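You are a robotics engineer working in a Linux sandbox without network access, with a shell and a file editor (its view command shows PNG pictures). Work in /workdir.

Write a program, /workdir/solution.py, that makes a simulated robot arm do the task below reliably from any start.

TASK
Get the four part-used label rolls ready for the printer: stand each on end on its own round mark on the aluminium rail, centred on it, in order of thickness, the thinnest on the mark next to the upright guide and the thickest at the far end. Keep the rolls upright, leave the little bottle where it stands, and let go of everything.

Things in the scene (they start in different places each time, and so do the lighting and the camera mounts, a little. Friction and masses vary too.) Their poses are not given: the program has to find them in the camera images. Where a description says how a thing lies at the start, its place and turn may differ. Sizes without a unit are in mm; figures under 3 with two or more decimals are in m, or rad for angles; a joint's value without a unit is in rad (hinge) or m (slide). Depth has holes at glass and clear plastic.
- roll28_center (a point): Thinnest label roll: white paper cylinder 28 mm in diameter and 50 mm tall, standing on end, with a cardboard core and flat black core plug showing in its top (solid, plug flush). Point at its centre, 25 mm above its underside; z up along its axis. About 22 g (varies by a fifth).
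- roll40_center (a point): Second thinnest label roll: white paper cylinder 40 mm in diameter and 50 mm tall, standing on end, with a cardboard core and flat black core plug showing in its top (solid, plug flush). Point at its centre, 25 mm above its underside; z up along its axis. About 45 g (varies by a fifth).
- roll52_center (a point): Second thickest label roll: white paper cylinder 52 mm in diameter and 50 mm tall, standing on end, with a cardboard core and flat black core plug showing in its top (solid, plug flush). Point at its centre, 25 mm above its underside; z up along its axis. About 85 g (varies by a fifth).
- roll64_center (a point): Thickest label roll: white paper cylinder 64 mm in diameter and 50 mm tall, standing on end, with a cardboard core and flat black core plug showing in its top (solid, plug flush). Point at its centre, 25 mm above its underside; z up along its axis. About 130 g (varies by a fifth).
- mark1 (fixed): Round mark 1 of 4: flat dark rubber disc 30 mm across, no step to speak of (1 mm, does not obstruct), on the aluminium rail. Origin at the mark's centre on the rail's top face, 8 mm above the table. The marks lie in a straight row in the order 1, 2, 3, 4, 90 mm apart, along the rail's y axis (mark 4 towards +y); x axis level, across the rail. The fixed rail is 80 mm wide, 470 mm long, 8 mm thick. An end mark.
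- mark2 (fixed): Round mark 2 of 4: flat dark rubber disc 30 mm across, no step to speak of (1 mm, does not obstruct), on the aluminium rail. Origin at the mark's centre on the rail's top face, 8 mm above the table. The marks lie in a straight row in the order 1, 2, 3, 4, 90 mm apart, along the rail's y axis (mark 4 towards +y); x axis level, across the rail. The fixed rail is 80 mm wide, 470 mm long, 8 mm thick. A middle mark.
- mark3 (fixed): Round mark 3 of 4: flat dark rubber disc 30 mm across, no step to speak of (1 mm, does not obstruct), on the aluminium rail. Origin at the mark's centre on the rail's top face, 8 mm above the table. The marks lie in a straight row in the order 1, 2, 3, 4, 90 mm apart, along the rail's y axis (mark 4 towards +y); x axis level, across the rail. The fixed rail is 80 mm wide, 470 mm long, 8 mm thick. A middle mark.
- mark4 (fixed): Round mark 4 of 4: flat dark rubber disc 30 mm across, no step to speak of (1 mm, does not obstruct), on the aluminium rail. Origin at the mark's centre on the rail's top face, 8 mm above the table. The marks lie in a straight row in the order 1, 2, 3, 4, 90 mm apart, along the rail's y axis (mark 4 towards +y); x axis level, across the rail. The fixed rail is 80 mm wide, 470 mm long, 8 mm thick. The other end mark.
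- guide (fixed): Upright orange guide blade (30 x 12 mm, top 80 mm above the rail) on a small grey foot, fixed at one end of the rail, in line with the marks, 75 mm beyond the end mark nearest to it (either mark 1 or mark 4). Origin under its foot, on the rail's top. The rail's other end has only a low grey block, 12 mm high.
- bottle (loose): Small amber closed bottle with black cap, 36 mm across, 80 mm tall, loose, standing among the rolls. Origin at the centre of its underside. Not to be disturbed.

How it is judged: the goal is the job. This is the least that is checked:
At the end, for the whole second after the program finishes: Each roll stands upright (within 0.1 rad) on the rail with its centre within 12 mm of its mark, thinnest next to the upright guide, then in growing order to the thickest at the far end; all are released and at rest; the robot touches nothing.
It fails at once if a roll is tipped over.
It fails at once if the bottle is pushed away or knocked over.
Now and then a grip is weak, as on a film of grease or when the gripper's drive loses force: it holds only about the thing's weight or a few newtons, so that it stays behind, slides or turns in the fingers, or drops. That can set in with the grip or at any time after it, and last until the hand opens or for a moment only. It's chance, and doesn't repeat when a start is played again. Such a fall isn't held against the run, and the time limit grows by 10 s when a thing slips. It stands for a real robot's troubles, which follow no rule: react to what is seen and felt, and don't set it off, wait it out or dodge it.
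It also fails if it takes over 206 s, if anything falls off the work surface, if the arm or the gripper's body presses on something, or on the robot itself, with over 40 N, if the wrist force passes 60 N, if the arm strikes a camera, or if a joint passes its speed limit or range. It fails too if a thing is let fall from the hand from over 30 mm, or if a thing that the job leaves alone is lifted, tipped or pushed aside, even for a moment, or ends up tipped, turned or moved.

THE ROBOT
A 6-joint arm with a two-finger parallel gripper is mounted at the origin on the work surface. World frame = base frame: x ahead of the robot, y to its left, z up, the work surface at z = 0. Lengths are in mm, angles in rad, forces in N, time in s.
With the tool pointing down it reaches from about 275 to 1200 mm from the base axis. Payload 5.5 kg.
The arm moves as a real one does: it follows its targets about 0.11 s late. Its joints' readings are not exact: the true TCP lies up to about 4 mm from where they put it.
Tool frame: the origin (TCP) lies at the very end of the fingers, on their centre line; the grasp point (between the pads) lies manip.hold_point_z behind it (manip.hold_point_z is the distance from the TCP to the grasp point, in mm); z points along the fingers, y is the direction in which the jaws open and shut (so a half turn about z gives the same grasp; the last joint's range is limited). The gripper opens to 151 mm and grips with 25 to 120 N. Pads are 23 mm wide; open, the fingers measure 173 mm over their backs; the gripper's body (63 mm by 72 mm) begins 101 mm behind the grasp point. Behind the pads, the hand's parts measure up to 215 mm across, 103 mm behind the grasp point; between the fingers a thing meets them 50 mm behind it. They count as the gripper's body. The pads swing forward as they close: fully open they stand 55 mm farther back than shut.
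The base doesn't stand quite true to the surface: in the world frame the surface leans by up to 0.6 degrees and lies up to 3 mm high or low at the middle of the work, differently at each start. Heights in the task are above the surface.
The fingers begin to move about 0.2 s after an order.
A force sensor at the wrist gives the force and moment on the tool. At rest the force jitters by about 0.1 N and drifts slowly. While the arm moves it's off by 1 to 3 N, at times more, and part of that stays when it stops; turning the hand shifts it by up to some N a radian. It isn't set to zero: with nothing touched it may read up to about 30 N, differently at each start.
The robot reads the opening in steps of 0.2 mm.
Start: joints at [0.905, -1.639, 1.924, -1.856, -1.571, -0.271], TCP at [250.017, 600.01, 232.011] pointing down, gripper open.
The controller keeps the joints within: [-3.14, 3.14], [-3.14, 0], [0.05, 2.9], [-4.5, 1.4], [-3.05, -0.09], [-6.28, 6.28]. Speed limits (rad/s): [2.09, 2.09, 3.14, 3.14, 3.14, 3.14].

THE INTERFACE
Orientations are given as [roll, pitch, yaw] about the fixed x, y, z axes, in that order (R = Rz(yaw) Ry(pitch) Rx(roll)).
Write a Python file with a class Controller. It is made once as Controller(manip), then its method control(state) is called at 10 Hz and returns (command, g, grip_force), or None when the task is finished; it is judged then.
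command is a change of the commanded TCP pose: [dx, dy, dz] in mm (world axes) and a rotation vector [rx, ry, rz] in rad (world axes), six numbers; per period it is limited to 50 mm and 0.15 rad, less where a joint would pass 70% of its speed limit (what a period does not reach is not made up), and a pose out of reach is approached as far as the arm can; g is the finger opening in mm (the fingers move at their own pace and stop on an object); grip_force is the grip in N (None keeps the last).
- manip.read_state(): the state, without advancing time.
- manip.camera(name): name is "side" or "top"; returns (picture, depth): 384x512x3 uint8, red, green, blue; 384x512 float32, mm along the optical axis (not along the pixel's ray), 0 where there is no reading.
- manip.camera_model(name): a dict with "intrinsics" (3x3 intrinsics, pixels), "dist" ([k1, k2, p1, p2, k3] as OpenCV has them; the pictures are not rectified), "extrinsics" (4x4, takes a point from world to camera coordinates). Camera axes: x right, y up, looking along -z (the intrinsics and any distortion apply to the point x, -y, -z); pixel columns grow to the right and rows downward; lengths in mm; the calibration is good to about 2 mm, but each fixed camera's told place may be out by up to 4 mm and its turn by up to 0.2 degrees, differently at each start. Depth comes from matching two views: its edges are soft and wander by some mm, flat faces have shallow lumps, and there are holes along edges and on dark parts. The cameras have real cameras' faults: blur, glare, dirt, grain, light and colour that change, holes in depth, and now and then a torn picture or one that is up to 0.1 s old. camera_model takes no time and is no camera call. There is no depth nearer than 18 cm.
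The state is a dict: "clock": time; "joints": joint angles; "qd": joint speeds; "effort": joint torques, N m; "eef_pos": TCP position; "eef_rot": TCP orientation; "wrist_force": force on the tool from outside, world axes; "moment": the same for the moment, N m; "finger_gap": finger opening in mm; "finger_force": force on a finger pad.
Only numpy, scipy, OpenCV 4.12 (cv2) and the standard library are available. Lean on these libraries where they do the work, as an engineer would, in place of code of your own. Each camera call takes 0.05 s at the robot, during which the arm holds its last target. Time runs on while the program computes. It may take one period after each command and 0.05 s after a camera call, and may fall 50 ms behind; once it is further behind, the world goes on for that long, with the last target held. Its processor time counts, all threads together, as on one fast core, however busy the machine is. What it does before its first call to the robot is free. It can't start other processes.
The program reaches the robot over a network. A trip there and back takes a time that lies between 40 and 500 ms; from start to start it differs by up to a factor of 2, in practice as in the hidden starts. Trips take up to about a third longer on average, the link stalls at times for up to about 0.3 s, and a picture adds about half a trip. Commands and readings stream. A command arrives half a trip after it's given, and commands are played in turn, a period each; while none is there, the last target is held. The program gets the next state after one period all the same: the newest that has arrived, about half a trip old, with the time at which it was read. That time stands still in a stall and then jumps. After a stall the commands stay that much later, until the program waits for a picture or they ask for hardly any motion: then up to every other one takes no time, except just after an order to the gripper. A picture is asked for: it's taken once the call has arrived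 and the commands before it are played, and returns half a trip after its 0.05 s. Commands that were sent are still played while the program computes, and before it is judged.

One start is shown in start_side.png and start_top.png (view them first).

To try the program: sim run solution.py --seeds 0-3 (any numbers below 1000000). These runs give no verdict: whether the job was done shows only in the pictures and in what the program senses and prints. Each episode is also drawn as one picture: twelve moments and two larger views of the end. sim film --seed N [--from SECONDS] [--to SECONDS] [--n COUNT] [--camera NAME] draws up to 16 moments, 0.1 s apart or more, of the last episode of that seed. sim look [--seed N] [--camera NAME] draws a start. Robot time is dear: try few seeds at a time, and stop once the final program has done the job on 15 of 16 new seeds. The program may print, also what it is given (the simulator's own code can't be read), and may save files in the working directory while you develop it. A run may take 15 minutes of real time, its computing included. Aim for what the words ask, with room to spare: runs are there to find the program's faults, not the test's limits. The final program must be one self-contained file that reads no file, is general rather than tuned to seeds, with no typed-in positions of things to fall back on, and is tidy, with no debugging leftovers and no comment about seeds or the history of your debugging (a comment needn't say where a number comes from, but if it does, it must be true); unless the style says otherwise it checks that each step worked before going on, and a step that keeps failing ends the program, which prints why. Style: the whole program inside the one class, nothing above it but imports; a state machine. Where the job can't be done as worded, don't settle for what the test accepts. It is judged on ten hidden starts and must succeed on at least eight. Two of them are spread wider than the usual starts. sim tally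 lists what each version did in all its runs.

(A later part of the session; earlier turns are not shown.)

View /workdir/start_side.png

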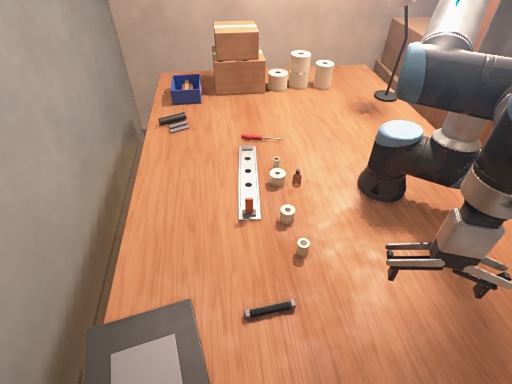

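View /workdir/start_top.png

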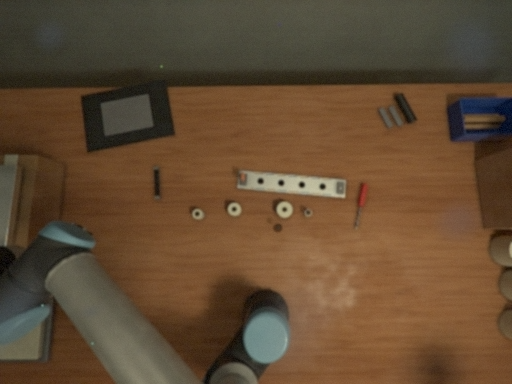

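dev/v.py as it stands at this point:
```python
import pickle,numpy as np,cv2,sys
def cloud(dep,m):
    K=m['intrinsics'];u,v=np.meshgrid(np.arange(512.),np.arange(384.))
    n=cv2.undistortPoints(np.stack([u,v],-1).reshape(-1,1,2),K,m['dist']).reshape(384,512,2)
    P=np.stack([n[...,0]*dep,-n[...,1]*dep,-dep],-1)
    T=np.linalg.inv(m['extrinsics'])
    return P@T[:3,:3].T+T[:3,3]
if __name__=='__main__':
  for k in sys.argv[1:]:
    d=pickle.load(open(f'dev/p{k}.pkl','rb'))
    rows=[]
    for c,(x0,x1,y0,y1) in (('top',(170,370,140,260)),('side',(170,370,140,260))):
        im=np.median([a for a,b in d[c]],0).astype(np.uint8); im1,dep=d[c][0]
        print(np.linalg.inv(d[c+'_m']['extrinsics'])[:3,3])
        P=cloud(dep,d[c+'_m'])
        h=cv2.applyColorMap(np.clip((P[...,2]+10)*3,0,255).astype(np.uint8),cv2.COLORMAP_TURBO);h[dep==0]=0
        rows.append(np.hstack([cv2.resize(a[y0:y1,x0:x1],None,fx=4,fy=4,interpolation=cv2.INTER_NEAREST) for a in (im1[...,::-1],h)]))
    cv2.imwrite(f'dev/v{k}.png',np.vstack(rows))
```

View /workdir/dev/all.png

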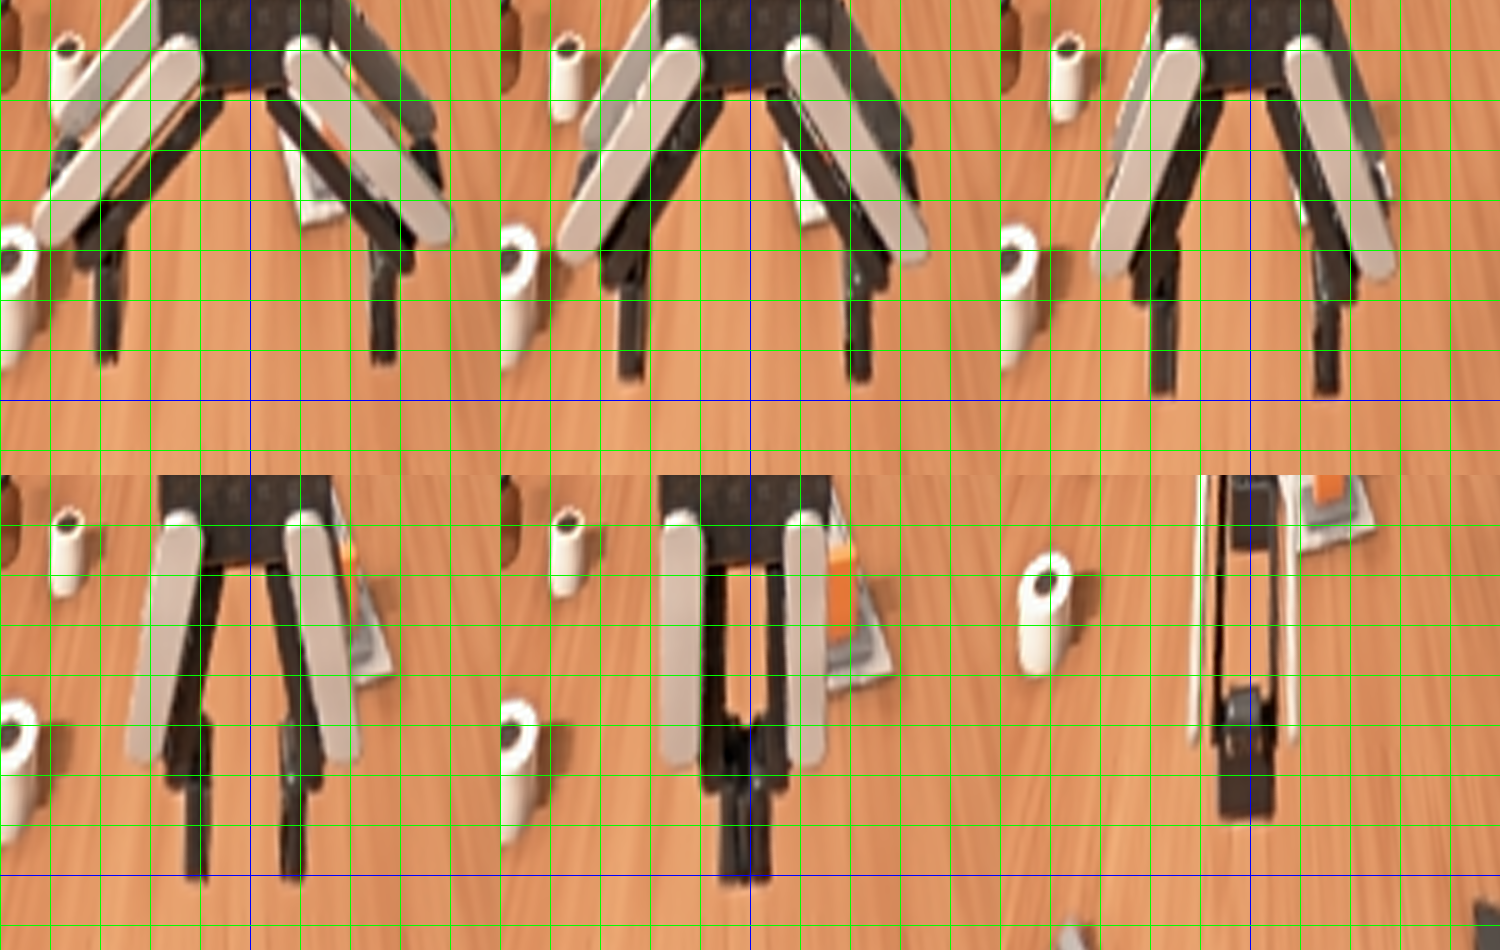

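```bash
cd /workdir; cat > dev/pl.py <<'E'
import pickle,numpy as np,cv2,sys
sys.path.insert(0,'dev'); from v import cloud
def proj(P,m):
    Q=P@m['extrinsics'][:3,:3].T+m['extrinsics'][:3,3]; Q=Q*[1,-1,-1]
    return cv2.projectPoints(Q.reshape(-1,1,3),np.zeros(3),np.zeros(3),m['intrinsics'],m['dist'])[0].reshape(P.shape[:-1]+(2,)).astype(np.float32)
rows=[]
for k in range(6):
    d=pickle.load(open(f'dev/p{k}.pkl','rb')); r=[]
    for c in ('top','side'):
        for i in (0,1,4):
            dep=d[c][i][1];P=cloud(dep,d[c+'_m'])
            Q=P[(dep>0)&(abs(P[...,0]-550)<250)&(abs(P[...,1])<400)&(abs(P[...,2])<15)]
            A=np.c_[Q[:,0]-550,Q[:,1],np.ones(len(Q))];w=np.ones(len(Q),bool)
            for _ in range(4):
                co=np.linalg.lstsq(A[w],Q[w,2],rcond=None)[0];e=Q[:,2]-A@co;w=abs(e)<2*e[w].std()+.5
            print(k,c,(co*[1000,1000,1]).round(1),e[w].std().round(1),end=' | ')
        print(np.corrcoef([(lambda a:np.clip(a,-15,15))(cloud(d[c][i][1],d[c+'_m'])[230:270,280:330,2]).ravel() for i in (0,4)])[0,1].round(2))
        im=np.median([a for a,b in d[c][:3]],0).astype(np.uint8)
        Y,X=np.meshgrid(np.arange(400,-400,-1.),np.arange(700,380,-1.))
        uv=proj(np.stack([X,Y,50+co[2]+co[0]*(X-550)+co[1]*Y],-1),d[c+'_m'])
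        r.append(cv2.remap(im,uv[...,0],uv[...,1],cv2.INTER_CUBIC)[...,::-1])
    rows.append(np.hstack(r))
cv2.imwrite('dev/all.png',np.vstack(rows))
E
python3 dev/pl.py
```

View /workdir/dev/all.png

```text
0 top [ 0.9  6.2 -1.2] 2.9 | 0 top [ 2.1  6.1 -1.3] 2.8 | 0 top [ 1.7  6.1 -1.2] 2.8 | 0.31
0 side [-2.9  7.  -1.2] 2.4 | 0 side [-3.8  6.7 -1.2] 2.5 | 0 side [-3.5  6.5 -1.1] 2.5 | 0.85
1 top [6.8 5.4 2.7] 2.9 | 1 top [5.5 5.2 2.7] 2.9 | 1 top [4.9 5.4 2.6] 2.9 | 0.29
1 side [ 7.   6.3 -5.5] 2.4 | 1 side [ 7.9  6.2 -5.3] 2.5 | 1 side [ 6.6  6.7 -5.2] 2.5 | 0.89
2 top [-6.3 -2.6  1.1] 3.0 | 2 top [-6.4 -2.8  1.1] 2.9 | 2 top [-6.7 -2.8  1.3] 2.9 | 0.22
2 side [-6.4 -1.8 -3.8] 2.6 | 2 side [-6.1 -1.8 -3.7] 2.5 | 2 side [-7.9 -2.1 -3.6] 2.5 | 0.86
3 top [10.7  0.6 -9.2] 2.7 | 3 top [ 9.8  0.9 -9.3] 2.7 | 3 top [10.3  1.3 -9.1] 2.8 | 0.13
3 side [ 9.5  0.5 -3.9] 2.7 | 3 side [10.7 -0.1 -3.7] 2.6 | 3 side [10.9 -0.2 -3.9] 2.6 | 0.33
4 top [-6.1  4.8 -1.4] 2.9 | 4 top [-6.9  3.8 -1.5] 2.9 | 4 top [-7.2  4.3 -1.4] 2.9 | 0.26
4 side [-10.4  -2.2   1.6] 2.6 | 4 side [-10.2  -2.    1.5] 2.5 | 4 side [-10.9  -2.5   1.6] 2.7 | 0.62
5 top [ 0.8  8.  -0.8] 2.9 | 5 top [ 1.2  8.  -0.9] 2.9 | 5 top [ 1.   7.9 -0.7] 2.8 | 0.24
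5 side [-1.4 10.3 -4.3] 2.5 | 5 side [-1.5 10.1 -4. ] 2.5 | 5 side [-1.7 10.5 -4.3] 2.5 | 0.76
```

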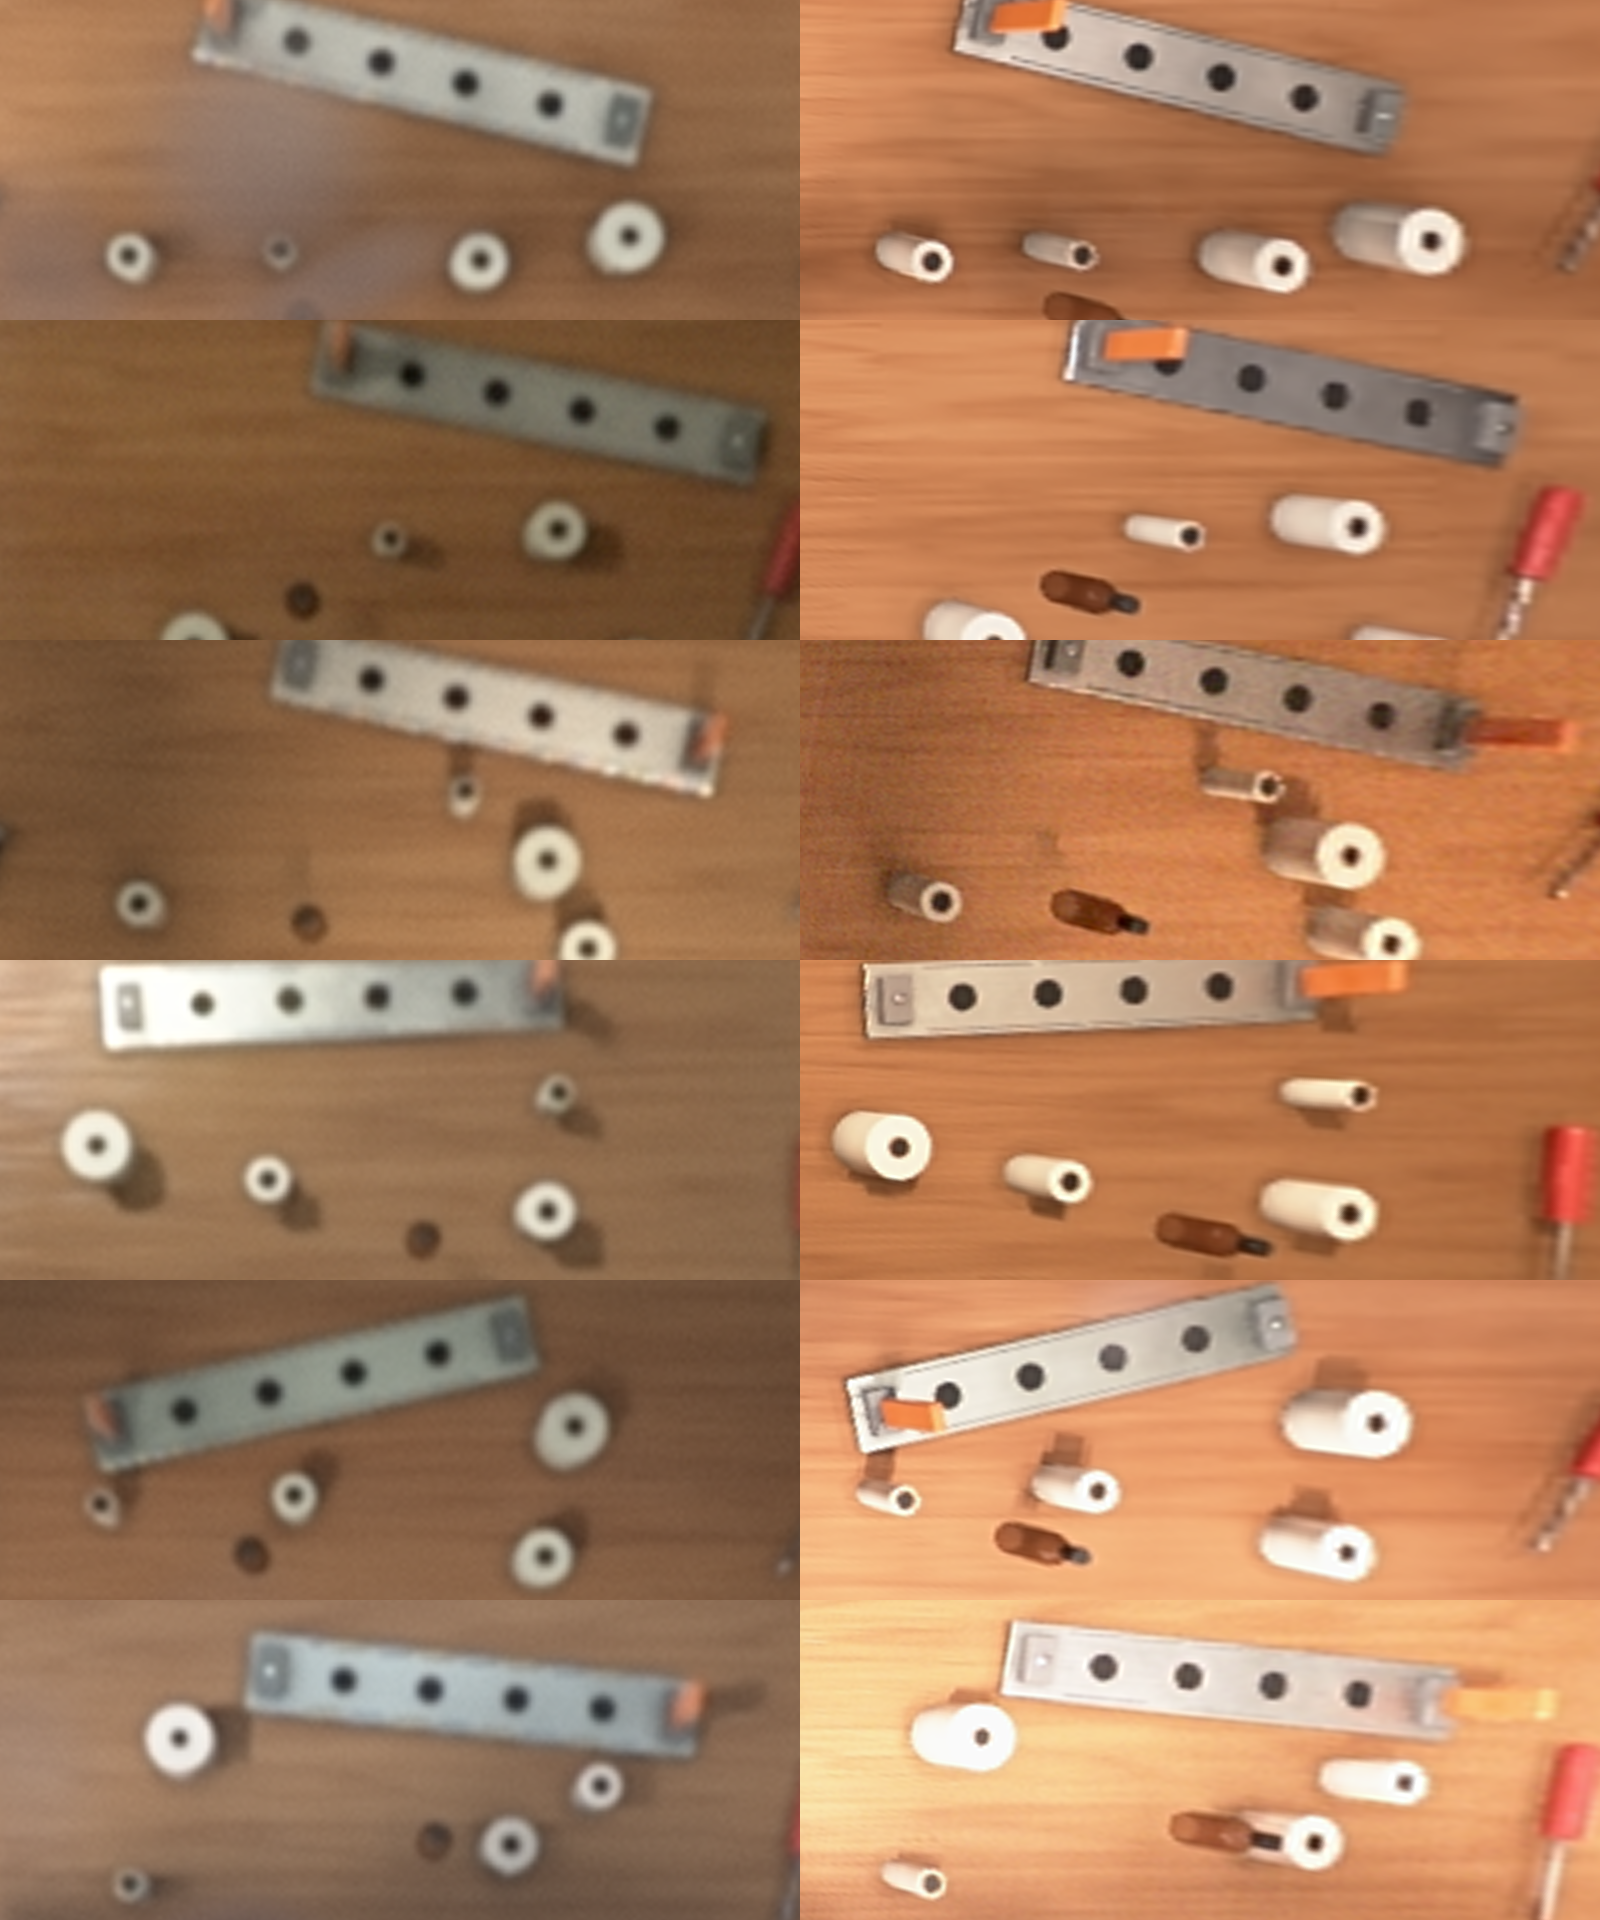

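```bash
cd /workdir; cat > solution.py <<'E'
import cv2
import numpy as np
from scipy import ndimage
from scipy.optimize import linear_sum_assignment
from scipy.sparse.csgraph import dijkstra
from scipy.spatial.transform import Rotation


class Controller:
    """Stands four label rolls on the rail's marks, the thinnest next to the guide.

    A state machine. Each state is a generator method that yields one command per
    period and returns the name of the next state:

        look -> plan -> approach -> grip -> lift -> carry -> lower -> release -> withdraw -> look

    A step that fails goes through `recover` back to `look`. `plan` goes to `done` once
    the cameras show every roll on its mark; repeated failures go to `failed`.
    Lengths are in mm, and heights are above the work surface.
    """

    # The things
    SIZES = (28, 40, 52, 64)
    ROLL_HEIGHT = 50.0
    RAIL_TOP = 8.0
    RAIL_HALF = (235.0, 40.0)
    MARKS_ALONG = np.array([-135.0, -45.0, 45.0, 135.0])
    GUIDE_ALONG = 210.0

    # The map that the pictures are rectified on: the area in front of the robot
    CELL = 2.0
    MAP_X = (220.0, 950.0)
    MAP_Y = (-540.0, 540.0)
    CAMERA_WEIGHT = {"top": 0.6, "side": 0.4}

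    # Handling
    GRIP_HEIGHT = 17.0      # finger tips above the roll's underside: low, so closing can't tip it
    CARRY_LOW = 46.0        # roll's underside on a way round the other things
    CARRY_HIGH = 105.0      # roll's underside on a way over them
    TRAVEL_HEIGHT = 125.0   # finger tips of the empty hand
    GRIP_FORCE = 25.0
    SQUEEZE = 17.0          # the jaws are told to close this far past the diameter
    TOUCH_FORCE = 5.0
    BUMP_FORCE = 12.0
    MIN_CLEARANCE = 3.0
    CENTRED = 4.0           # a roll further than this from its mark is set again
    ACCEPTABLE = 8.0        # the same, once tries or time run short
    MAX_FAILURES = 4
    TIME_LIMIT = 206.0
    CYCLE_TIME = 32.0

    def __init__(self, manip):
        self.manip = manip
        self.states = {name: getattr(self, "state_" + name) for name in (
            "start", "look", "plan", "approach", "grip", "lift", "carry", "lower",
            "release", "withdraw", "recover")}
        self.state = "start"
        self.running = None
        self.now = None

        self.grid = np.stack(np.meshgrid(np.arange(*self.MAP_X, self.CELL),
                                         np.arange(*self.MAP_Y, self.CELL), indexing="ij"), -1)
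        self.cameras = {}
        self.surface = None
        self.rail_centre = self.rail_axis = self.marks = self.bottle = None
        self.rolls = {}                 # diameter -> position
        self.clutter = np.zeros((0, 4))

        self.target = self.target_rotation = self.home = None
        self.yaw = 0.0
        self.opening = 0.0
        self.job = None
        self.bias = np.zeros(2)         # where the hand gets to, less where the cameras put it
        self.bias_rows = []
        self.placings = dict.fromkeys(self.SIZES, 0)
        self.failures = dict.fromkeys(self.SIZES, 0)
        self.bad_looks = 0

    def control(self, state):
        self.now = state
        while self.state in self.states:
            if self.running is None:
                self.running = self.states[self.state]()
            try:
                return next(self.running)
            except StopIteration as end:
                self.state, self.running = end.value, None
        return None

    def say(self, text):
        print(f"[{self.now['clock']:5.1f} s] {text}")

    def give_up(self, why):
        self.say("FAILED: " + why)
        return "failed"

    def step_failed(self, why):
        self.say(f"roll {self.job['size']}: {why}")
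        self.failures[self.job["size"]] += 1
        return "recover"

    # ------------------------------------------------------------------ states

    def state_start(self):
        self.target = np.array(self.now["eef_pos"], float)
        self.target_rotation = Rotation.from_euler("xyz", self.now["eef_rot"])
        self.yaw = float(self.now["eef_rot"][2])
        self.home = self.target.copy()
        self.opening = float(self.now["finger_gap"])
        yield self.command()
        return "look"

    def state_look(self):
        """With the arm out of the way, find everything."""
        problem = self.survey()
        yield self.command()
        if problem is None:
            self.bad_looks = 0
            self.learn_bias()
            return "plan"
        self.bad_looks += 1
        if self.bad_looks >= self.MAX_FAILURES:
            return self.give_up(problem)
        self.say(problem + "; looking again")
        return "look"

    def state_plan(self):
        """Pick the misplaced roll that has the most room, or finish."""
        yield self.command()
        errors = {d: np.linalg.norm(self.rolls[d] - self.marks[d]) for d in self.SIZES}
        self.say("off their marks: " + ", ".join(f"{d}: {e:.1f}" for d, e in errors.items()))
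        time_left = self.TIME_LIMIT - self.now["clock"]
        todo = [d for d in self.SIZES if errors[d] > self.ACCEPTABLE]
        if not todo and time_left > 1.5 * self.CYCLE_TIME:
            todo = [d for d in self.SIZES if errors[d] > self.CENTRED and self.placings[d] < 3]
        if not todo:
            self.say("done: every roll stands on its mark")
            return "done"
        for d in todo:
            if max(self.failures[d], self.placings[d] - 1) >= self.MAX_FAILURES:
                return self.give_up(f"roll {d} could not be set on its mark in repeated tries")
        jobs = [job for job in map(self.plan_job, todo) if job["clearance"] >= self.MIN_CLEARANCE]
        if not jobs:
            return self.give_up(f"no room for the fingers at rolls {todo} or at their marks")
        self.job = max(jobs, key=lambda job: job["merit"])
        return "approach"

    def state_approach(self):
        job = self.job
        self.opening = job["pick_opening"]
        over = self.point(job["pick"], self.TRAVEL_HEIGHT)
        yield from self.travel(over, job["pick_yaw"])
        ready = yield from self.settle(fingers=True)
        if not ready:
            return self.step_failed("the hand did not get ready above it")
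        rest = self.force()

        def bumped():
            return np.linalg.norm(self.force() - rest) > self.BUMP_FORCE

        for height, speed in ((self.ROLL_HEIGHT + 12, 120), (self.GRIP_HEIGHT, 35)):
            goal = self.point(job["pick"], job["base"] + height)
            clear = yield from self.move([goal], speed, stop=bumped)
            if not clear:
                return self.step_failed("the fingers met something on the way down")
        arrived = yield from self.settle()
        if not arrived or bumped():
            return self.step_failed("the fingers did not get down beside it")
        return "grip"

    def state_grip(self):
        """Close gently, then check the roll's size by the finger gap."""
        size = self.job["size"]
        while self.opening > size - self.SQUEEZE:
            self.opening = max(self.opening - 4.0, size - self.SQUEEZE)
            yield self.command()
        yield from self.wait_for_grip()
        gap = self.now["finger_gap"]
        felt = min(self.SIZES, key=lambda d: abs(d - gap))
        if abs(felt - gap) > 3.5:
            return self.step_failed(f"no proper grip, the gap is {gap:.1f}")
        if felt != size:
            self.rolls[size], self.rolls[felt] = self.rolls[felt], self.rolls[size]
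            return self.step_failed(f"it turns out to be roll {felt}")
        self.job["gap"] = gap
        return "lift"

    def state_lift(self):
        job = self.job
        goal = self.point(job["pick"], job["carry_height"] + self.GRIP_HEIGHT)
        yield from self.move([goal], 50, stop=self.lost)
        yield from self.settle()
        return self.step_failed("it slipped while being lifted") if self.lost() else "carry"

    def state_carry(self):
        job = self.job
        way = [self.point(p, job["carry_height"] + self.GRIP_HEIGHT) for p in job["way"]]
        yield from self.move(way, 100, yaw=job["place_yaw"], stop=self.lost)
        if not self.lost():
            yield from self.settle()
        return self.step_failed("it slipped while being carried") if self.lost() else "lower"

    def state_lower(self):
        """Go down until the rail is felt: the roll may have slid in the fingers."""
        job = self.job
        expected = self.point(job["place"], self.RAIL_TOP + 1 + self.GRIP_HEIGHT)[2]
        floor = expected - 4.0
        yield from self.pause(0.2)
        rest = self.force()[2]

        def touching():
            return self.force()[2] - rest > self.TOUCH_FORCE

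        while True:
            while self.target[2] > floor and not touching() and not self.lost():
                lead = self.now["eef_pos"][2] - self.target[2]
                near = self.target[2] < expected + 5
                step = np.clip((4.0 if near else 9.0) - lead, 0, 0.8 if near else 2.0)
                print('L', round(self.now['clock'],2), round(self.target[2]-expected,1), round(self.now['eef_pos'][2]-expected,1), (self.force()[2]-rest).round(1), self.now['finger_gap'], round(self.now['finger_force'],1))
                yield self.command(self.target - [0, 0, step])
            yield from self.settle(tolerance=3.0)
            yield from self.pause(0.2)
            print('LE', round(self.target[2]-expected,1), round(self.now['eef_pos'][2]-expected,1), (self.force()[2]-rest).round(1))
            if self.lost():
                return self.step_failed("it slipped while being lowered")
            if touching() or self.target[2] <= floor:
                break
        job["set_cleanly"] = abs(self.target[2] - expected) < 6
        return "release"

    def state_release(self):
        job = self.job
        while self.opening < job["place_opening"]:
            self.opening = min(max(self.opening, job["gap"]) + 6.0, job["place_opening"])
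            yield self.command()
        opened = yield from self.settle(tolerance=3.0, fingers=True)
        if not opened:
            return self.give_up("the fingers do not open")
        self.placings[job["size"]] += 1
        self.rolls[job["size"]] = self.marks[job["size"]].copy()
        return "withdraw"

    def state_recover(self):
        """Stop and let go of whatever is left between the fingers."""
        self.job["set_cleanly"] = False
        self.opening = self.job["pick_opening"]
        self.target_hold = None
        yield from self.settle(tolerance=3.0, fingers=True)
        return "withdraw"

    def state_withdraw(self):
        up = self.point(self.target[:2], self.TRAVEL_HEIGHT)
        yield from self.move([up], 110)
        yield from self.travel(self.home, self.yaw)
        arrived = yield from self.settle(tolerance=10.0)
        return "look" if arrived else self.give_up("the arm does not get back to its start")

    # ------------------------------------------------------------------ motion

    def force(self):
        return np.array(self.now["wrist_force"], float)

    def lost(self):
        return self.now["finger_gap"] < self.job["gap"] - 5.0

    def point(self, xy, height):
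        return np.array([xy[0], xy[1], self.plane_z(self.surface, np.asarray(xy)) + height])

    def command(self, position=None, yaw=None):
        """The command that takes the target to the given pose; without one, it stays."""
        change = np.zeros(6)
        if position is not None:
            change[:3] = position - self.target
            self.target = np.array(position, float)
        if yaw is not None:
            rotation = Rotation.from_euler("xyz", [np.pi, 0.0, yaw])
            change[3:] = (rotation * self.target_rotation.inv()).as_rotvec()
            self.target_rotation, self.yaw = rotation, yaw
        return change, self.opening, self.GRIP_FORCE

    def move(self, points, speed, yaw=None, stop=None):
        """Follow a polyline with soft start and end. Returns False if `stop` broke it off."""
        points = np.vstack([self.target, points])
        along = np.r_[0.0, np.cumsum(np.linalg.norm(np.diff(points, axis=0), axis=1))]
        first_yaw, turn = self.yaw, 0.0 if yaw is None else yaw - self.yaw
        periods = int(np.ceil(10 * max(along[-1] / speed, abs(turn) / 0.9, 0.1)))
        ramp = np.hanning(8 if speed > 150 else 5)[1:-1]
        pace = np.convolve(np.ones(periods), ramp)
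        for share in np.cumsum(pace) / pace.sum():
            if stop is not None and stop():
                return False
            position = np.array([np.interp(share * along[-1], along, c) for c in points.T])
            yield self.command(position, first_yaw + share * turn)
        return True

    def travel(self, goal, yaw):
        """Swing the empty hand about the base, so that it never comes nearer than at the ends."""
        ends = [(np.hypot(p[0], p[1]), np.arctan2(p[1], p[0]), p[2]) for p in (self.target, goal)]
        radius, angle, z = np.linspace(*ends, 30)[1:].T
        yield from self.move(np.c_[radius * np.cos(angle), radius * np.sin(angle), z], 380, yaw)

    def pause(self, seconds):
        end = self.now["clock"] + seconds
        while self.now["clock"] < end:
            yield self.command()

    def settle(self, tolerance=0.7, fingers=False):
        """Wait until the arm (and the fingers) have caught up. Returns whether they did."""
        deadline = self.now["clock"] + 3.0
        while self.now["clock"] < deadline:
            yield self.command()
            there = np.linalg.norm(self.now["eef_pos"] - self.target) < tolerance
            still = np.abs(self.now["qd"]).max() < 0.02
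            if there and still and (not fingers or abs(self.now["finger_gap"] - self.opening) < 1.5):
                return True
        return False

    def wait_for_grip(self):
        """Wait until the fingers have stopped, on the roll or at their target."""
        deadline = self.now["clock"] + 2.5
        gap, since = self.now["finger_gap"], self.now["clock"]
        while self.now["clock"] < deadline:
            yield self.command()
            if abs(self.now["finger_gap"] - gap) > 0.4:
                gap, since = self.now["finger_gap"], self.now["clock"]
            if self.now["clock"] - since > 0.3 and gap < self.job["pick_opening"] - 4:
                return

    # ------------------------------------------------------------------ planning

    def on_rail(self, xy):
        along, across = self.rail_coordinates(xy)
        return (np.abs(along) < self.RAIL_HALF[0]) & (np.abs(across) < self.RAIL_HALF[1])

    def rail_coordinates(self, xy):
        offset = xy - self.rail_centre
        return offset @ self.rail_axis, offset @ [-self.rail_axis[1], self.rail_axis[0]]

    def standing_things(self, but=None):
        """Rolls, bottle and the rail's end pieces as upright cylinders: x, y, radius, top."""
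        guide = self.rail_centre - self.GUIDE_ALONG * self.rail_axis
        block = self.rail_centre + self.GUIDE_ALONG * self.rail_axis
        things = [(*self.bottle, 18, 80), (*guide, 17, 88), (*guide, 32, 22), (*block, 30, 20)]
        things += [(*p, d / 2, self.ROLL_HEIGHT + self.RAIL_TOP * self.on_rail(p))
                   for d, p in self.rolls.items() if d != but]
        return np.array(things, float)

    @staticmethod
    def hand_clearance(xy, tip_height, yaws, opening, things):
        """Least distance of the hand, pointing down, from the things, for each yaw."""
        offset = things[:, :2] - xy
        cos, sin = np.cos(yaws)[:, None], np.sin(yaws)[:, None]
        sideways = np.abs(offset[:, 0] * cos + offset[:, 1] * sin)
        outwards = np.abs(offset[:, 0] * sin - offset[:, 1] * cos) - opening / 2
        least = np.full(len(yaws), np.inf)
        # pads, knuckles, links: height above the tips, half width, reach beyond the pad's face
        for above, half_width, reach in ((0, 12, 11), (35, 14, 19), (50, 23, 33)):
            level = np.hypot(np.maximum(sideways - half_width, 0),
                             np.maximum(outwards - reach, 0)) - things[:, 2]
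            over = tip_height + above - things[:, 3] - 5
            least = np.minimum(least, np.maximum(level, over).min(axis=1))
        return least

    def best_stance(self, xy, base, size, preferred_yaw, things):
        """Clearance, yaw and opening of the roomiest way for the hand to straddle a roll."""
        turns = np.radians(np.arange(-90, 91, 5))
        options = []
        for spare in (30, 24, 18):
            room = self.hand_clearance(xy, base + self.GRIP_HEIGHT, preferred_yaw + turns,
                                       size + spare, things)
            merit = np.minimum(room, 20) + 0.7 * spare - 3 * np.abs(turns)
            k = merit.argmax()
            options.append((merit[k], room[k], preferred_yaw + turns[k], float(size + spare)))
        return max(options)[1:]

    def way_round(self, start, goal, size, things):
        """Shortest way on which the roll passes over nothing but table and rail, or None."""
        things = things[things[:, 3] > 30]
        centres, keep_off = things[:, :2], things[:, 2] + size / 2 + 24
        at_ends = np.minimum(np.linalg.norm(centres - start, axis=1),
                             np.linalg.norm(centres - goal, axis=1))
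        if np.any(at_ends < keep_off - 8):
            return None
        angles = np.linspace(0, 2 * np.pi, 12, endpoint=False)
        ring = np.c_[np.cos(angles), np.sin(angles)]
        across = np.array([-self.rail_axis[1], self.rail_axis[0]]) * (self.RAIL_HALF[1] + size / 2)
        nodes = np.vstack([start, goal, goal + across, goal - across]
                          + [c + 1.1 * r * ring for c, r in zip(centres, keep_off)])
        span = nodes[None] - nodes[:, None]
        length = np.linalg.norm(span, axis=-1) + 1e-6
        free = np.ones(length.shape, bool)
        for centre, limit in zip(centres, np.minimum(keep_off, at_ends - 0.5)):
            to_centre = (centre - nodes)[:, None]
            share = np.clip((to_centre * span).sum(-1) / length ** 2, 0, 1)
            free &= np.linalg.norm(to_centre - share[..., None] * span, axis=-1) >= limit
        free &= np.linalg.norm(nodes, axis=1) > 300
        # A roll that came down on the rail's edge would topple, so that stretch costs more.
        samples = nodes[:, None, None] + span[:, :, None] * np.linspace(0.025, 0.975, 20)[:, None]
        off_edge = np.abs(np.abs(self.rail_coordinates(samples)[1]) - self.RAIL_HALF[1])
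        cost = length * (1 + 2 * (off_edge < size / 2).mean(-1)) + 5
        distance, previous = dijkstra(cost * free, indices=0, return_predecessors=True)
        if distance[1] > 900:
            return None
        way, node = [], 1
        while node != 0:
            way.insert(0, nodes[node])
            node = previous[node]
        return way

    def plan_job(self, size):
        roll, mark = self.rolls[size], self.marks[size]
        things = self.standing_things(but=size)
        around = np.vstack([things, self.clutter])
        base = (self.RAIL_TOP + 1) * float(self.on_rail(roll))
        jaws_across = np.arctan2(self.rail_axis[1], self.rail_axis[0]) % np.pi
        place_room, place_yaw, place_opening = self.best_stance(
            mark, self.RAIL_TOP, size, jaws_across, around)
        pick_room, pick_yaw, pick_opening = self.best_stance(roll, base, size, place_yaw, around)
        mark_room = (np.linalg.norm(things[:, :2] - mark, axis=1) - things[:, 2]).min() - size / 2
        way = self.way_round(roll, mark, size, things)
        clearance = min(pick_room, place_room, mark_room)
        return {
            "size": size, "base": base, "clearance": clearance, "bias": self.bias.copy(),
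            "merit": min(clearance, 15) + 4 * (way is not None)
                     - 0.005 * np.linalg.norm(roll - mark),
            "pick": roll - self.bias, "pick_yaw": pick_yaw, "pick_opening": pick_opening,
            "place": mark - self.bias, "place_yaw": place_yaw, "place_opening": place_opening,
            "way": [p - self.bias for p in way or [mark]],
            "carry_height": self.CARRY_HIGH if way is None else self.CARRY_LOW,
            "set_cleanly": False}

    def learn_bias(self):
        """Update the hand-to-camera offset from where the last roll ended up.

        The jaws centre a roll, but across the pads it keeps the offset it was picked with,
        so an offset b left uncorrected shows as the error b - (b . pick_pad) place_pad.
        """
        job, self.job = self.job, None
        if job is None or not job["set_cleanly"]:
            return
        error = self.rolls[job["size"]] - self.marks[job["size"]]
        if np.linalg.norm(error) > 18:
            return
        pick_pad, place_pad = (np.array([np.cos(a), np.sin(a)])
                               for a in (job["pick_yaw"], job["place_yaw"]))
        effect = np.eye(2) - np.outer(place_pad, pick_pad)
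        self.bias_rows.append(np.c_[effect, error + effect @ job["bias"]])
        rows = np.vstack(self.bias_rows + [0.35 * np.eye(2, 3)])
        self.bias = np.linalg.lstsq(rows[:, :2], rows[:, 2], rcond=None)[0]
        print('B', error.round(1), self.bias.round(1), np.degrees([job['pick_yaw'], job['place_yaw']]).round(), job['clearance'].round(), job['carry_height'])

    # ------------------------------------------------------------------ seeing

    def survey(self):
        """Take pictures and update the scene. Returns what is missing, or None."""
        for name in self.CAMERA_WEIGHT:
            self.capture(name)
        if self.bottle is None:
            self.surface = np.mean([c["plane"] for c in self.cameras.values()], axis=0)
            # Depth reads some mm long or short; the surface is known to lie within 3 mm of z = 0.
            self.surface[2] = np.clip(0.3 * self.surface[2], -3, 3)
            if not self.find_rail():
                return "the rail with its marks and guide was not found"
            if not self.find_bottle():
                return "the bottle was not found"
        found = self.find_rolls()
        if len(found) < len(self.SIZES):
            return f"only {len(found)} rolls are seen standing upright"
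        self.name_rolls(found)
        self.find_clutter()
        return None

    def capture(self, name):
        """Median of three shots, and each pixel's height above the surface (NaN in holes)."""
        if name not in self.cameras:
            self.cameras[name] = {**self.manip.camera_model(name), "shift": np.zeros(2)}
        camera = self.cameras[name]
        pictures, depths = zip(*(self.manip.camera(name) for _ in range(3)))
        camera["picture"] = np.median(pictures, axis=0).astype(np.float32)
        depth = np.median(depths, axis=0)
        depth[depth <= 0] = np.nan

        pixels = np.stack(np.meshgrid(np.arange(depth.shape[1]), np.arange(depth.shape[0])), -1)
        rays = cv2.undistortPoints(pixels.reshape(-1, 1, 2).astype(float), camera["intrinsics"],
                                   camera["dist"]).reshape(pixels.shape)
        to_world = np.linalg.inv(camera["extrinsics"])
        cloud = np.stack([rays[..., 0] * depth, -rays[..., 1] * depth, -depth], -1)
        cloud = cloud @ to_world[:3, :3].T + to_world[:3, 3]
        camera["cloud"] = cloud
        camera["plane"] = self.fit_plane(cloud[self.in_map(cloud) & (np.abs(cloud[..., 2]) < 25)])
        camera["height"] = cloud[..., 2] - self.plane_z(camera["plane"], cloud[..., :2])
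        camera.setdefault("level", 0.5 * camera["plane"][2])
        camera.setdefault("maps", {})

    def in_map(self, points):
        x, y = points[..., 0], points[..., 1]
        return (x > self.MAP_X[0]) & (x < self.MAP_X[1]) & (y > self.MAP_Y[0]) & (y < self.MAP_Y[1])

    def plane_z(self, plane, xy):
        return (xy - [np.mean(self.MAP_X), np.mean(self.MAP_Y)]) @ plane[:2] + plane[2]

    def fit_plane(self, points):
        terms = np.c_[points[:, :2] - [np.mean(self.MAP_X), np.mean(self.MAP_Y)], np.ones(len(points))]
        inliers = np.ones(len(points), bool)
        for _ in range(4):
            plane = np.linalg.lstsq(terms[inliers], points[inliers, 2], rcond=None)[0]
            residual = points[:, 2] - terms @ plane
            inliers = np.abs(residual) < 2 * residual[inliers].std() + 0.5
        return plane

    def rectify(self, name, image, height):
        """The image as seen from straight above, true for things at the given height."""
        camera = self.cameras[name]
        if height not in camera["maps"]:
            xy = self.grid + camera["shift"]
            z = self.plane_z(np.r_[self.surface[:2], camera["level"]], xy) + height
            pose = camera["extrinsics"]
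            seen = (np.dstack([xy, z]) @ pose[:3, :3].T + pose[:3, 3]) * [1, -1, -1]
            coarse = cv2.projectPoints(seen[::4, ::4].reshape(-1, 1, 3), np.zeros(3), np.zeros(3),
                                       camera["intrinsics"], camera["dist"])[0]
            coarse = coarse.reshape(*seen[::4, ::4].shape[:2], 2)
            cells = np.indices(z.shape) / 4
            camera["maps"][height] = np.dstack([
                ndimage.map_coordinates(coarse[..., k], cells, order=1, mode="nearest")
                for k in (0, 1)]).astype(np.float32)
        return cv2.remap(image.astype(np.float32), camera["maps"][height], None, cv2.INTER_LINEAR,
                         borderMode=cv2.BORDER_REPLICATE)

    def blur(self, image, sigma):
        return cv2.GaussianBlur(image, (0, 0), sigma / self.CELL)

    def sample(self, image, xy):
        cells = (np.asarray(xy) - self.grid[0, 0]) / self.CELL
        values = ndimage.map_coordinates(image, cells.reshape(-1, 2).T, order=1, mode="nearest")
        return values.reshape(cells.shape[:-1])

    def peak_near(self, image, xy, radius):
        """Place and value of the image's maximum near xy, finer than a cell."""
        near = np.linalg.norm(self.grid - xy, axis=-1) <= radius
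        cell = np.unravel_index(np.where(near, image, -np.inf).argmax(), image.shape)
        offsets = np.stack(np.meshgrid(*[np.arange(-4, 5) * self.CELL] * 2), -1).reshape(-1, 2)
        weights = np.maximum(self.sample(image, self.grid[cell] + offsets) - 0.6 * image[cell], 0)
        return self.grid[cell] + weights @ offsets / (weights.sum() + 1e-9), image[cell]

    def dark_spots(self, name, height, inner, outer):
        """How much darker a disc is than the darkest part of the ring round it (0 to 1)."""
        grey = self.rectify(name, self.cameras[name]["picture"].mean(-1), height) + 10
        middle, smooth = self.blur(grey, inner), self.blur(grey, 0.6 * inner)
        angles = np.linspace(0, 2 * np.pi, 12, endpoint=False)
        ring = np.sort([cv2.warpAffine(smooth, np.c_[np.eye(2), outer / self.CELL * np.array(
            [np.cos(a), np.sin(a)])], smooth.shape[::-1], borderMode=cv2.BORDER_REPLICATE)
            for a in angles], axis=0)
        return np.maximum(1 - middle / ring[:6].mean(axis=0), 0)

    def height_share(self, name, height, low, high):
        """Rectified mask of the pixels whose height lies between low and high."""
        heights = self.cameras[name]["height"]
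        return self.rectify(name, (heights > low) & (heights < high), height)

    def find_rail(self):
        """Find the row of four marks and the guide's end, and align the cameras on the marks."""
        spots = {n: self.dark_spots(n, self.RAIL_TOP + 1, 6.0, 26.0) for n in self.cameras}
        both = sum(ndimage.maximum_filter(s, 3) for s in spots.values()) / 2
        peaks = (both == ndimage.maximum_filter(both, 11)) & (both > 0.15)
        firsts = self.grid[peaks]
        if len(firsts) == 0:
            return False
        angles = np.radians(np.arange(0, 360, 0.5))
        axes = np.c_[np.cos(angles), np.sin(angles)]
        steps = self.MARKS_ALONG - self.MARKS_ALONG[0]
        rows = firsts[:, None, None] + axes[None, :, None] * steps[:, None]
        values = self.sample(both, rows)
        score = values.mean(-1) + values.min(-1)
        best = np.unravel_index(score.argmax(), score.shape)
        if values[best].min() < 0.12:
            return False

        seen = {n: np.array([self.peak_near(s, p, 14)[0] for p in rows[best]])
                for n, s in spots.items()}
        # The guide can hide part of an end mark from the side: hence the median.
        apart = np.median(seen["side"] - seen["top"], axis=0)
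        shifts = {"top": -self.CAMERA_WEIGHT["side"] * apart, "side": self.CAMERA_WEIGHT["top"] * apart}
        points = np.vstack([seen[n] - shifts[n] for n in seen])
        along, weights = np.tile(self.MARKS_ALONG, 2), np.ones(8)
        for _ in range(4):
            axis, centre = np.polyfit(along, points, 1, w=weights)
            axis /= np.linalg.norm(axis)
            misfit = np.linalg.norm(points - centre - along[:, None] * axis, axis=1)
            weights = 1 / np.hypot(1, misfit / 1.5)
        if np.median(misfit) > 4:
            return False
        print('R', centre.round(1), axis.round(3), 'apart', apart.round(1), 'misfit', misfit.round(1), values[best].round(2))

        tall = sum(self.blur(self.height_share(n, 70, 40, 100), 8) for n in self.cameras)
        near, far = (self.sample(tall, centre + s * self.GUIDE_ALONG * axis) for s in (-1, 1))
        print('G', near, far)
        if abs(near - far) < 0.3:
            return False
        self.rail_centre, self.rail_axis = centre, axis if near > far else -axis
        self.marks = {d: centre + s * self.rail_axis for d, s in zip(self.SIZES, self.MARKS_ALONG)}
        for name, camera in self.cameras.items():
            camera["shift"], camera["maps"] = camera["shift"] + shifts[name], {}
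        return True

    def find_bottle(self):
        """The glass leaves a hole in both depth pictures, and its cap stands above the rolls."""
        score = 1.0
        for name, camera in self.cameras.items():
            heights = camera["height"]
            sign = np.isnan(heights) | ((heights > 66) & (heights < 95))
            column = np.mean([self.rectify(name, sign, h) for h in (15, 40, 65)], axis=0)
            score = score * np.maximum(self.blur(column, 9) - self.blur(column, 35), 0)
        guide = self.rail_centre - self.GUIDE_ALONG * self.rail_axis
        score[np.linalg.norm(self.grid - guide, axis=-1) < 45] = 0
        best = self.grid[np.unravel_index(score.argmax(), score.shape)]
        place, value = self.peak_near(score, best, 4)
        print('Bo', place.round(1), value, score[np.linalg.norm(self.grid - best, axis=-1) > 40].max())
        if value < 0.06:
            return False
        self.bottle = place
        return True

    def find_rolls(self):
        """Positions of up to four dark cores in white tops at a standing roll's height."""
        railed = self.on_rail(self.grid)
        cores, tops = {}, {}
        for name in self.cameras:
            levels = (self.ROLL_HEIGHT + self.RAIL_TOP + 1, self.ROLL_HEIGHT)
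            cores[name] = np.where(railed, *(self.dark_spots(name, h, 3.5, 13.0) for h in levels))
            tops[name] = np.where(railed, *(self.blur(self.height_share(name, h, h - 17, h + 12), 7)
                                            for h in levels))
        core = sum(ndimage.maximum_filter(c, 3) for c in cores.values()) / 2
        score = self.blur(core, 2) * (tops["top"] + tops["side"]) / 2
        guide = self.rail_centre - self.GUIDE_ALONG * self.rail_axis
        for thing in (guide, self.bottle):
            score[np.linalg.norm(self.grid - thing, axis=-1) < 27] = 0
        found = []
        while len(found) < len(self.SIZES) and score.max() > 0.09:
            rough = self.grid[np.unravel_index(score.argmax(), score.shape)]
            places, values = zip(*(self.peak_near(c, rough, 7) for c in cores.values()))
            print('Ro', rough, score.max().round(2), np.round(values,2), (places[1]-places[0]).round(1), [self.sample(t,rough).round(2) for t in tops.values()])
            found.append(np.average(places, axis=0, weights=np.square(values) + 1e-6))
            score[np.linalg.norm(self.grid - rough, axis=-1) < 27] = 0
        print('next', score.max())
        return np.array(found)

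    def name_rolls(self, found):
        """Tell the rolls apart: by size at first, later by which of them has not moved."""
        if self.rolls:
            before = np.array([self.rolls[d] for d in self.SIZES])
            cost = np.minimum(np.linalg.norm(before[:, None] - found[None], axis=-1), 40)
        else:
            cost = -np.array([self.outline_fit(p) for p in found]).T
            print((-cost).round(2))
        self.rolls = {self.SIZES[i]: found[j] for i, j in zip(*linear_sum_assignment(cost))}

    def outline_fit(self, xy):
        """For each size, how well a circle about xy matches the edges in colour and depth."""
        angles = np.linspace(0, 2 * np.pi, 36, endpoint=False)
        ring = np.c_[np.cos(angles), np.sin(angles)]
        radii = np.array(self.SIZES)[:, None, None] / 2
        layers = [np.log(self.rectify(n, c["picture"][..., 2], self.ROLL_HEIGHT) + 10)
                  for n, c in self.cameras.items()]
        layers += [self.height_share(n, self.ROLL_HEIGHT, 30, 65) for n in self.cameras]
        return sum((self.sample(layer, xy + (radii - 2.5) * ring)
                    - self.sample(layer, xy + (radii + 3.5) * ring)).mean(-1) for layer in layers)

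    def find_clutter(self):
        """Anything else that stands out of the surface, as thin upright cylinders."""
        top = self.cameras["top"]
        heights = cv2.medianBlur(np.nan_to_num(top["height"]).astype(np.float32), 3)
        raised = (heights > 11) & (heights < 150) & self.in_map(top["cloud"])
        xy, heights = top["cloud"][raised][:, :2] - top["shift"], heights[raised]
        known = self.standing_things()
        apart = np.linalg.norm(xy[:, None] - known[:, :2], axis=-1) - known[:, 2]
        along, across = self.rail_coordinates(xy)
        beside_rail = (np.abs(along) > self.RAIL_HALF[0] + 8) | (np.abs(across) > self.RAIL_HALF[1] + 8)
        other = (apart.min(axis=1) > 16) & beside_rail
        self.clutter = np.c_[xy, np.full(len(xy), 2.0), heights][other]
E
cat > dev/off.py <<'E'
import pickle,sys,time,numpy as np
sys.path.insert(0,'.')
from solution import Controller
class M:
    def __init__(s,d): s.d=d;s.i=0
    def camera(s,n): s.i+=1; return s.d[n][s.i%len(s.d[n])]
    def camera_model(s,n): return s.d[n+'_m']
for k in sys.argv[1:]:
    print('==',k)
    c=Controller(M(pickle.load(open(f'dev/p{k}.pkl','rb'))));t=time.process_time()
    r=c.survey();print(r,time.process_time()-t,c.rolls,len(c.clutter))
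    if r is None:
      for d in c.SIZES:
        j=c.plan_job(d);print(d,j['clearance'].round(),np.degrees([j['pick_yaw'],j['place_yaw']]).round(),j['pick_opening'],j['carry_height'],len(j['way']))
E
python3 dev/off.py 0 1 2 3 4 5
```

```text
== 0
R [636.5 -24.9] [-0.239 -0.971] apart [-5.7 -0.6] misfit [0.6 0.2 0.1 0.3 2.2 0.2 0.4 0.2] [0.47 0.58 0.6  0.57]
G 1.6007106 0.0
Bo [381.5  96.3] 0.3828271 0.0042525204
Ro [438. -80.] 0.54 [0.47 0.65] [-0.6 -1.8] [np.float32(1.0), np.float32(0.99)]
Ro [ 462. -230.] 0.51 [0.47 0.57] [ 0.8 -1.3] [np.float32(1.0), np.float32(1.0)]
Ro [442. 270.] 0.49 [0.42 0.63] [-0.5 -2.6] [np.float32(0.97), np.float32(0.96)]
Ro [448. 120.] 0.19 [0.17 0.46] [-0.4 -1.7] [np.float32(0.62), np.float32(0.6)]
next 0.018946908
[[-0.32 -0.41  0.22  0.99]
 [ 0.93 -0.02  2.01  0.45]
 [ 1.84  0.7   0.85  0.1 ]
 [ 0.73  2.05  0.23  0.06]]
None 0.7999923230000001 {28: array([448.69681336, 118.71747576]), 40: array([442.19860352, 269.43594694]), 52: array([437.81199441, -81.41430037]), 64: array([ 462.40372805, -230.12087805])} 282
28 22.0 [46. 76.] 58.0 46.0 2
40 20.0 [61. 76.] 70.0 46.0 1
52 84.0 [76. 76.] 82.0 46.0 1
64 13.0 [76. 76.] 94.0 46.0 2
== 1
R [ 631.9 -143.7] [0.202 0.979] apart [2.7 5.4] misfit [0.7 0.5 0.2 1.1 0.7 0.2 0.2 5.9] [0.48 0.52 0.52 0.48]
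G 0.0 1.353382
Bo [422.3 101.9] 0.41581708 0.008080177
Ro [ 492. -156.] 0.52 [0.5  0.59] [-0.3 -2. ] [np.float32(1.0), np.float32(0.98)]
Ro [374. 208.] 0.51 [0.48 0.6 ] [-0.5 -3.5] [np.float32(1.0), np.float32(1.0)]
Ro [ 360. -236.] 0.46 [0.46 0.54] [ 0.6 -1.9] [np.float32(0.95), np.float32(0.96)]
Ro [484.  10.] 0.3 [0.27 0.49] [-0.9 -2.6] [np.float32(0.74), np.float32(0.87)]
next 0.014076315
[[-0.24 -0.43  0.49  1.56]
 [ 0.63 -0.    1.67  0.52]
 [ 1.82  0.61  0.79  0.16]
 [ 0.9   2.12  0.18  0.04]]
None 0.784259405 {28: array([483.31003629,   9.79539019]), 40: array([ 359.4928656 , -236.66286944]), 52: array([ 492.02081309, -157.04814945]), 64: array([374.26981958, 206.69509519])} 251
28 29.0 [78. 78.] 58.0 46.0 1
40 66.0 [78. 78.] 70.0 46.0 4
52 71.0 [78. 78.] 82.0 46.0 1
64 13.0 [78. 78.] 94.0 105.0 1
== 2
R [ 647.4 -101.9] [0.208 0.978] apart [4.9 1.6] misfit [0.3 0.2 0.3 0.2 0.1 0.5 0.1 0.7] [0.53 0.57 0.59 0.6 ]
G 1.3358655 0.0
Bo [420.   94.2] 0.40872458 0.0037512905
Ro [438. 260.] 0.51 [0.47 0.65] [-2.9 -2.7] [np.float32(0.95), np.float32(0.98)]
Ro [ 482. -148.] 0.51 [0.46 0.6 ] [-0.5 -3. ] [np.float32(1.0), np.float32(1.0)]
Ro [ 394. -188.] 0.5 [0.48 0.56] [ 0.2 -3.2] [np.float32(1.0), np.float32(0.99)]
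Ro [552. -66.] 0.2 [0.22 0.43] [-1.  -2.5] [np.float32(0.65), np.float32(0.6)]
next 0.018812539
[[ 0.25 -0.43 -0.37  1.05]
 [ 1.99  0.13  0.79  0.52]
 [ 0.68  0.85  1.78  0.12]
 [ 0.21  1.75  0.87  0.07]]
None 0.7921853259999998 {28: array([551.49109365, -66.72692006]), 40: array([436.93191169, 260.60693167]), 52: array([ 393.5274947 , -188.75194218]), 64: array([ 482.03987606, -148.48317369])} 239
28 29.0 [78. 78.] 58.0 46.0 2
40 35.0 [78. 78.] 70.0 46.0 3
52 20.0 [63. 78.] 82.0 46.0 5
64 13.0 [68. 78.] 94.0 46.0 4
== 3
R [672.7  68.1] [ 0.041 -0.999] apart [-1.4  1.3] misfit [0.7 0.5 0.6 0.2 0.4 0.2 0.2 0.4] [0.55 0.56 0.58 0.55]
G 0.0 1.0403508
Bo [420.6 -23.6] 0.40705988 0.0037552856
Ro [514. 302.] 0.53 [0.44 0.64] [ 0.1 -1.4] [np.float32(1.0), np.float32(1.0)]
Ro [ 448. -148.] 0.53 [0.51 0.6 ] [-0.6 -2. ] [np.float32(1.0), np.float32(0.97)]
Ro [480. 132.] 0.52 [0.46 0.64] [-0.1 -1.5] [np.float32(0.97), np.float32(0.96)]
Ro [ 566. -156.] 0.24 [0.29 0.47] [-1.2 -1.6] [np.float32(0.66), np.float32(0.71)]
next 0.0155985635
[[-0.38 -0.23  0.27  0.96]
 [ 0.04  0.75  2.05  0.72]
 [ 0.77  1.76  0.82  0.19]
 [ 2.01  0.83  0.2   0.11]]
None 0.8074018010000006 {28: array([ 565.85968537, -158.83530532]), 40: array([479.58978204, 131.66195252]), 52: array([ 447.79819991, -147.32100251]), 64: array([513.86850851, 302.37538624])} 338
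28 19.0 [172.  92.] 58.0 46.0 1
40 110.0 [92. 92.] 70.0 46.0 1
52 29.0 [92. 92.] 82.0 46.0 2
64 13.0 [92. 92.] 94.0 46.0 2
== 4
R [609.7  89.9] [-0.221  0.975] apart [ 3.5 -3.8] misfit [0.4 0.1 0.6 0.5 0.3 0.9 0.2 1.3] [0.51 0.5  0.57 0.53]
G 0.0 1.4576005
Bo [426.4 146. ] 0.38117507 0.008692799
Ro [ 556. -176.] 0.47 [0.46 0.52] [-0.7 -0.5] [np.float32(1.0), np.float32(0.97)]
Ro [ 426. -146.] 0.45 [0.46 0.45] [-0.2 -0.7] [np.float32(1.0), np.float32(1.0)]
Ro [486. 104.] 0.44 [0.44 0.5 ] [ 0.  -0.7] [np.float32(0.93), np.float32(0.97)]
Ro [476. 298.] 0.24 [0.28 0.46] [ 0.  -1.5] [np.float32(0.7), np.float32(0.63)]
next 0.011182074
[[-0.24 -0.26  0.42  1.  ]
 [ 0.26  0.67  1.91  0.56]
 [ 0.75  1.77  0.75  0.18]
 [ 1.53  0.82  0.14  0.  ]]
None 0.7858084759999997 {28: array([477.95321148, 297.70493209]), 40: array([486.82929582, 104.51797294]), 52: array([ 425.11265902, -146.42853979]), 64: array([ 555.13172893, -175.76789936])} 282
28 20.0 [133. 103.] 58.0 46.0 2
40 21.0 [113. 103.] 70.0 46.0 1
52 26.0 [103. 103.] 82.0 46.0 2
64 13.0 [108. 103.] 94.0 46.0 2
== 5
R [617.8 -76.5] [0.107 0.994] apart [3.1 0.6] misfit [0.2 0.3 0.1 0.2 0.5 0.4 0.2 0.4] [0.51 0.52 0.53 0.53]
G 1.4260923 0.0
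Bo [461.9 -30. ] 0.36664006 0.006673096
Ro [ 456. -112.] 0.48 [0.46 0.56] [-1.1 -2.2] [np.float32(0.99), np.float32(0.97)]
Ro [562. 220.] 0.43 [0.44 0.44] [-1.5 -1.2] [np.float32(1.0), np.float32(1.0)]
Ro [ 516. -200.] 0.23 [0.43 0.41] [-0.3 -1.8] [np.float32(0.97), np.float32(0.16)]
Ro [416. 270.] 0.22 [0.27 0.37] [-3.1 -1.5] [np.float32(0.62), np.float32(0.77)]
next 0.03555105
[[-0.08 -0.18  0.09  1.32]
 [ 1.08  0.03  1.36  0.49]
 [ 1.4   0.65  0.74  0.08]
 [ 0.65  1.67  0.12 -0.  ]]
None 0.7644090239999999 {28: array([416.4242619 , 270.05861397]), 40: array([ 515.97002858, -201.09340172]), 52: array([ 456.26660708, -111.71984011]), 64: array([562.43636317, 220.4202993 ])} 268
28 20.0 [84. 84.] 58.0 46.0 3
40 33.0 [84. 84.] 70.0 46.0 2
52 39.0 [84. 84.] 82.0 46.0 1
64 13.0 [54. 84.] 94.0 46.0 2
```

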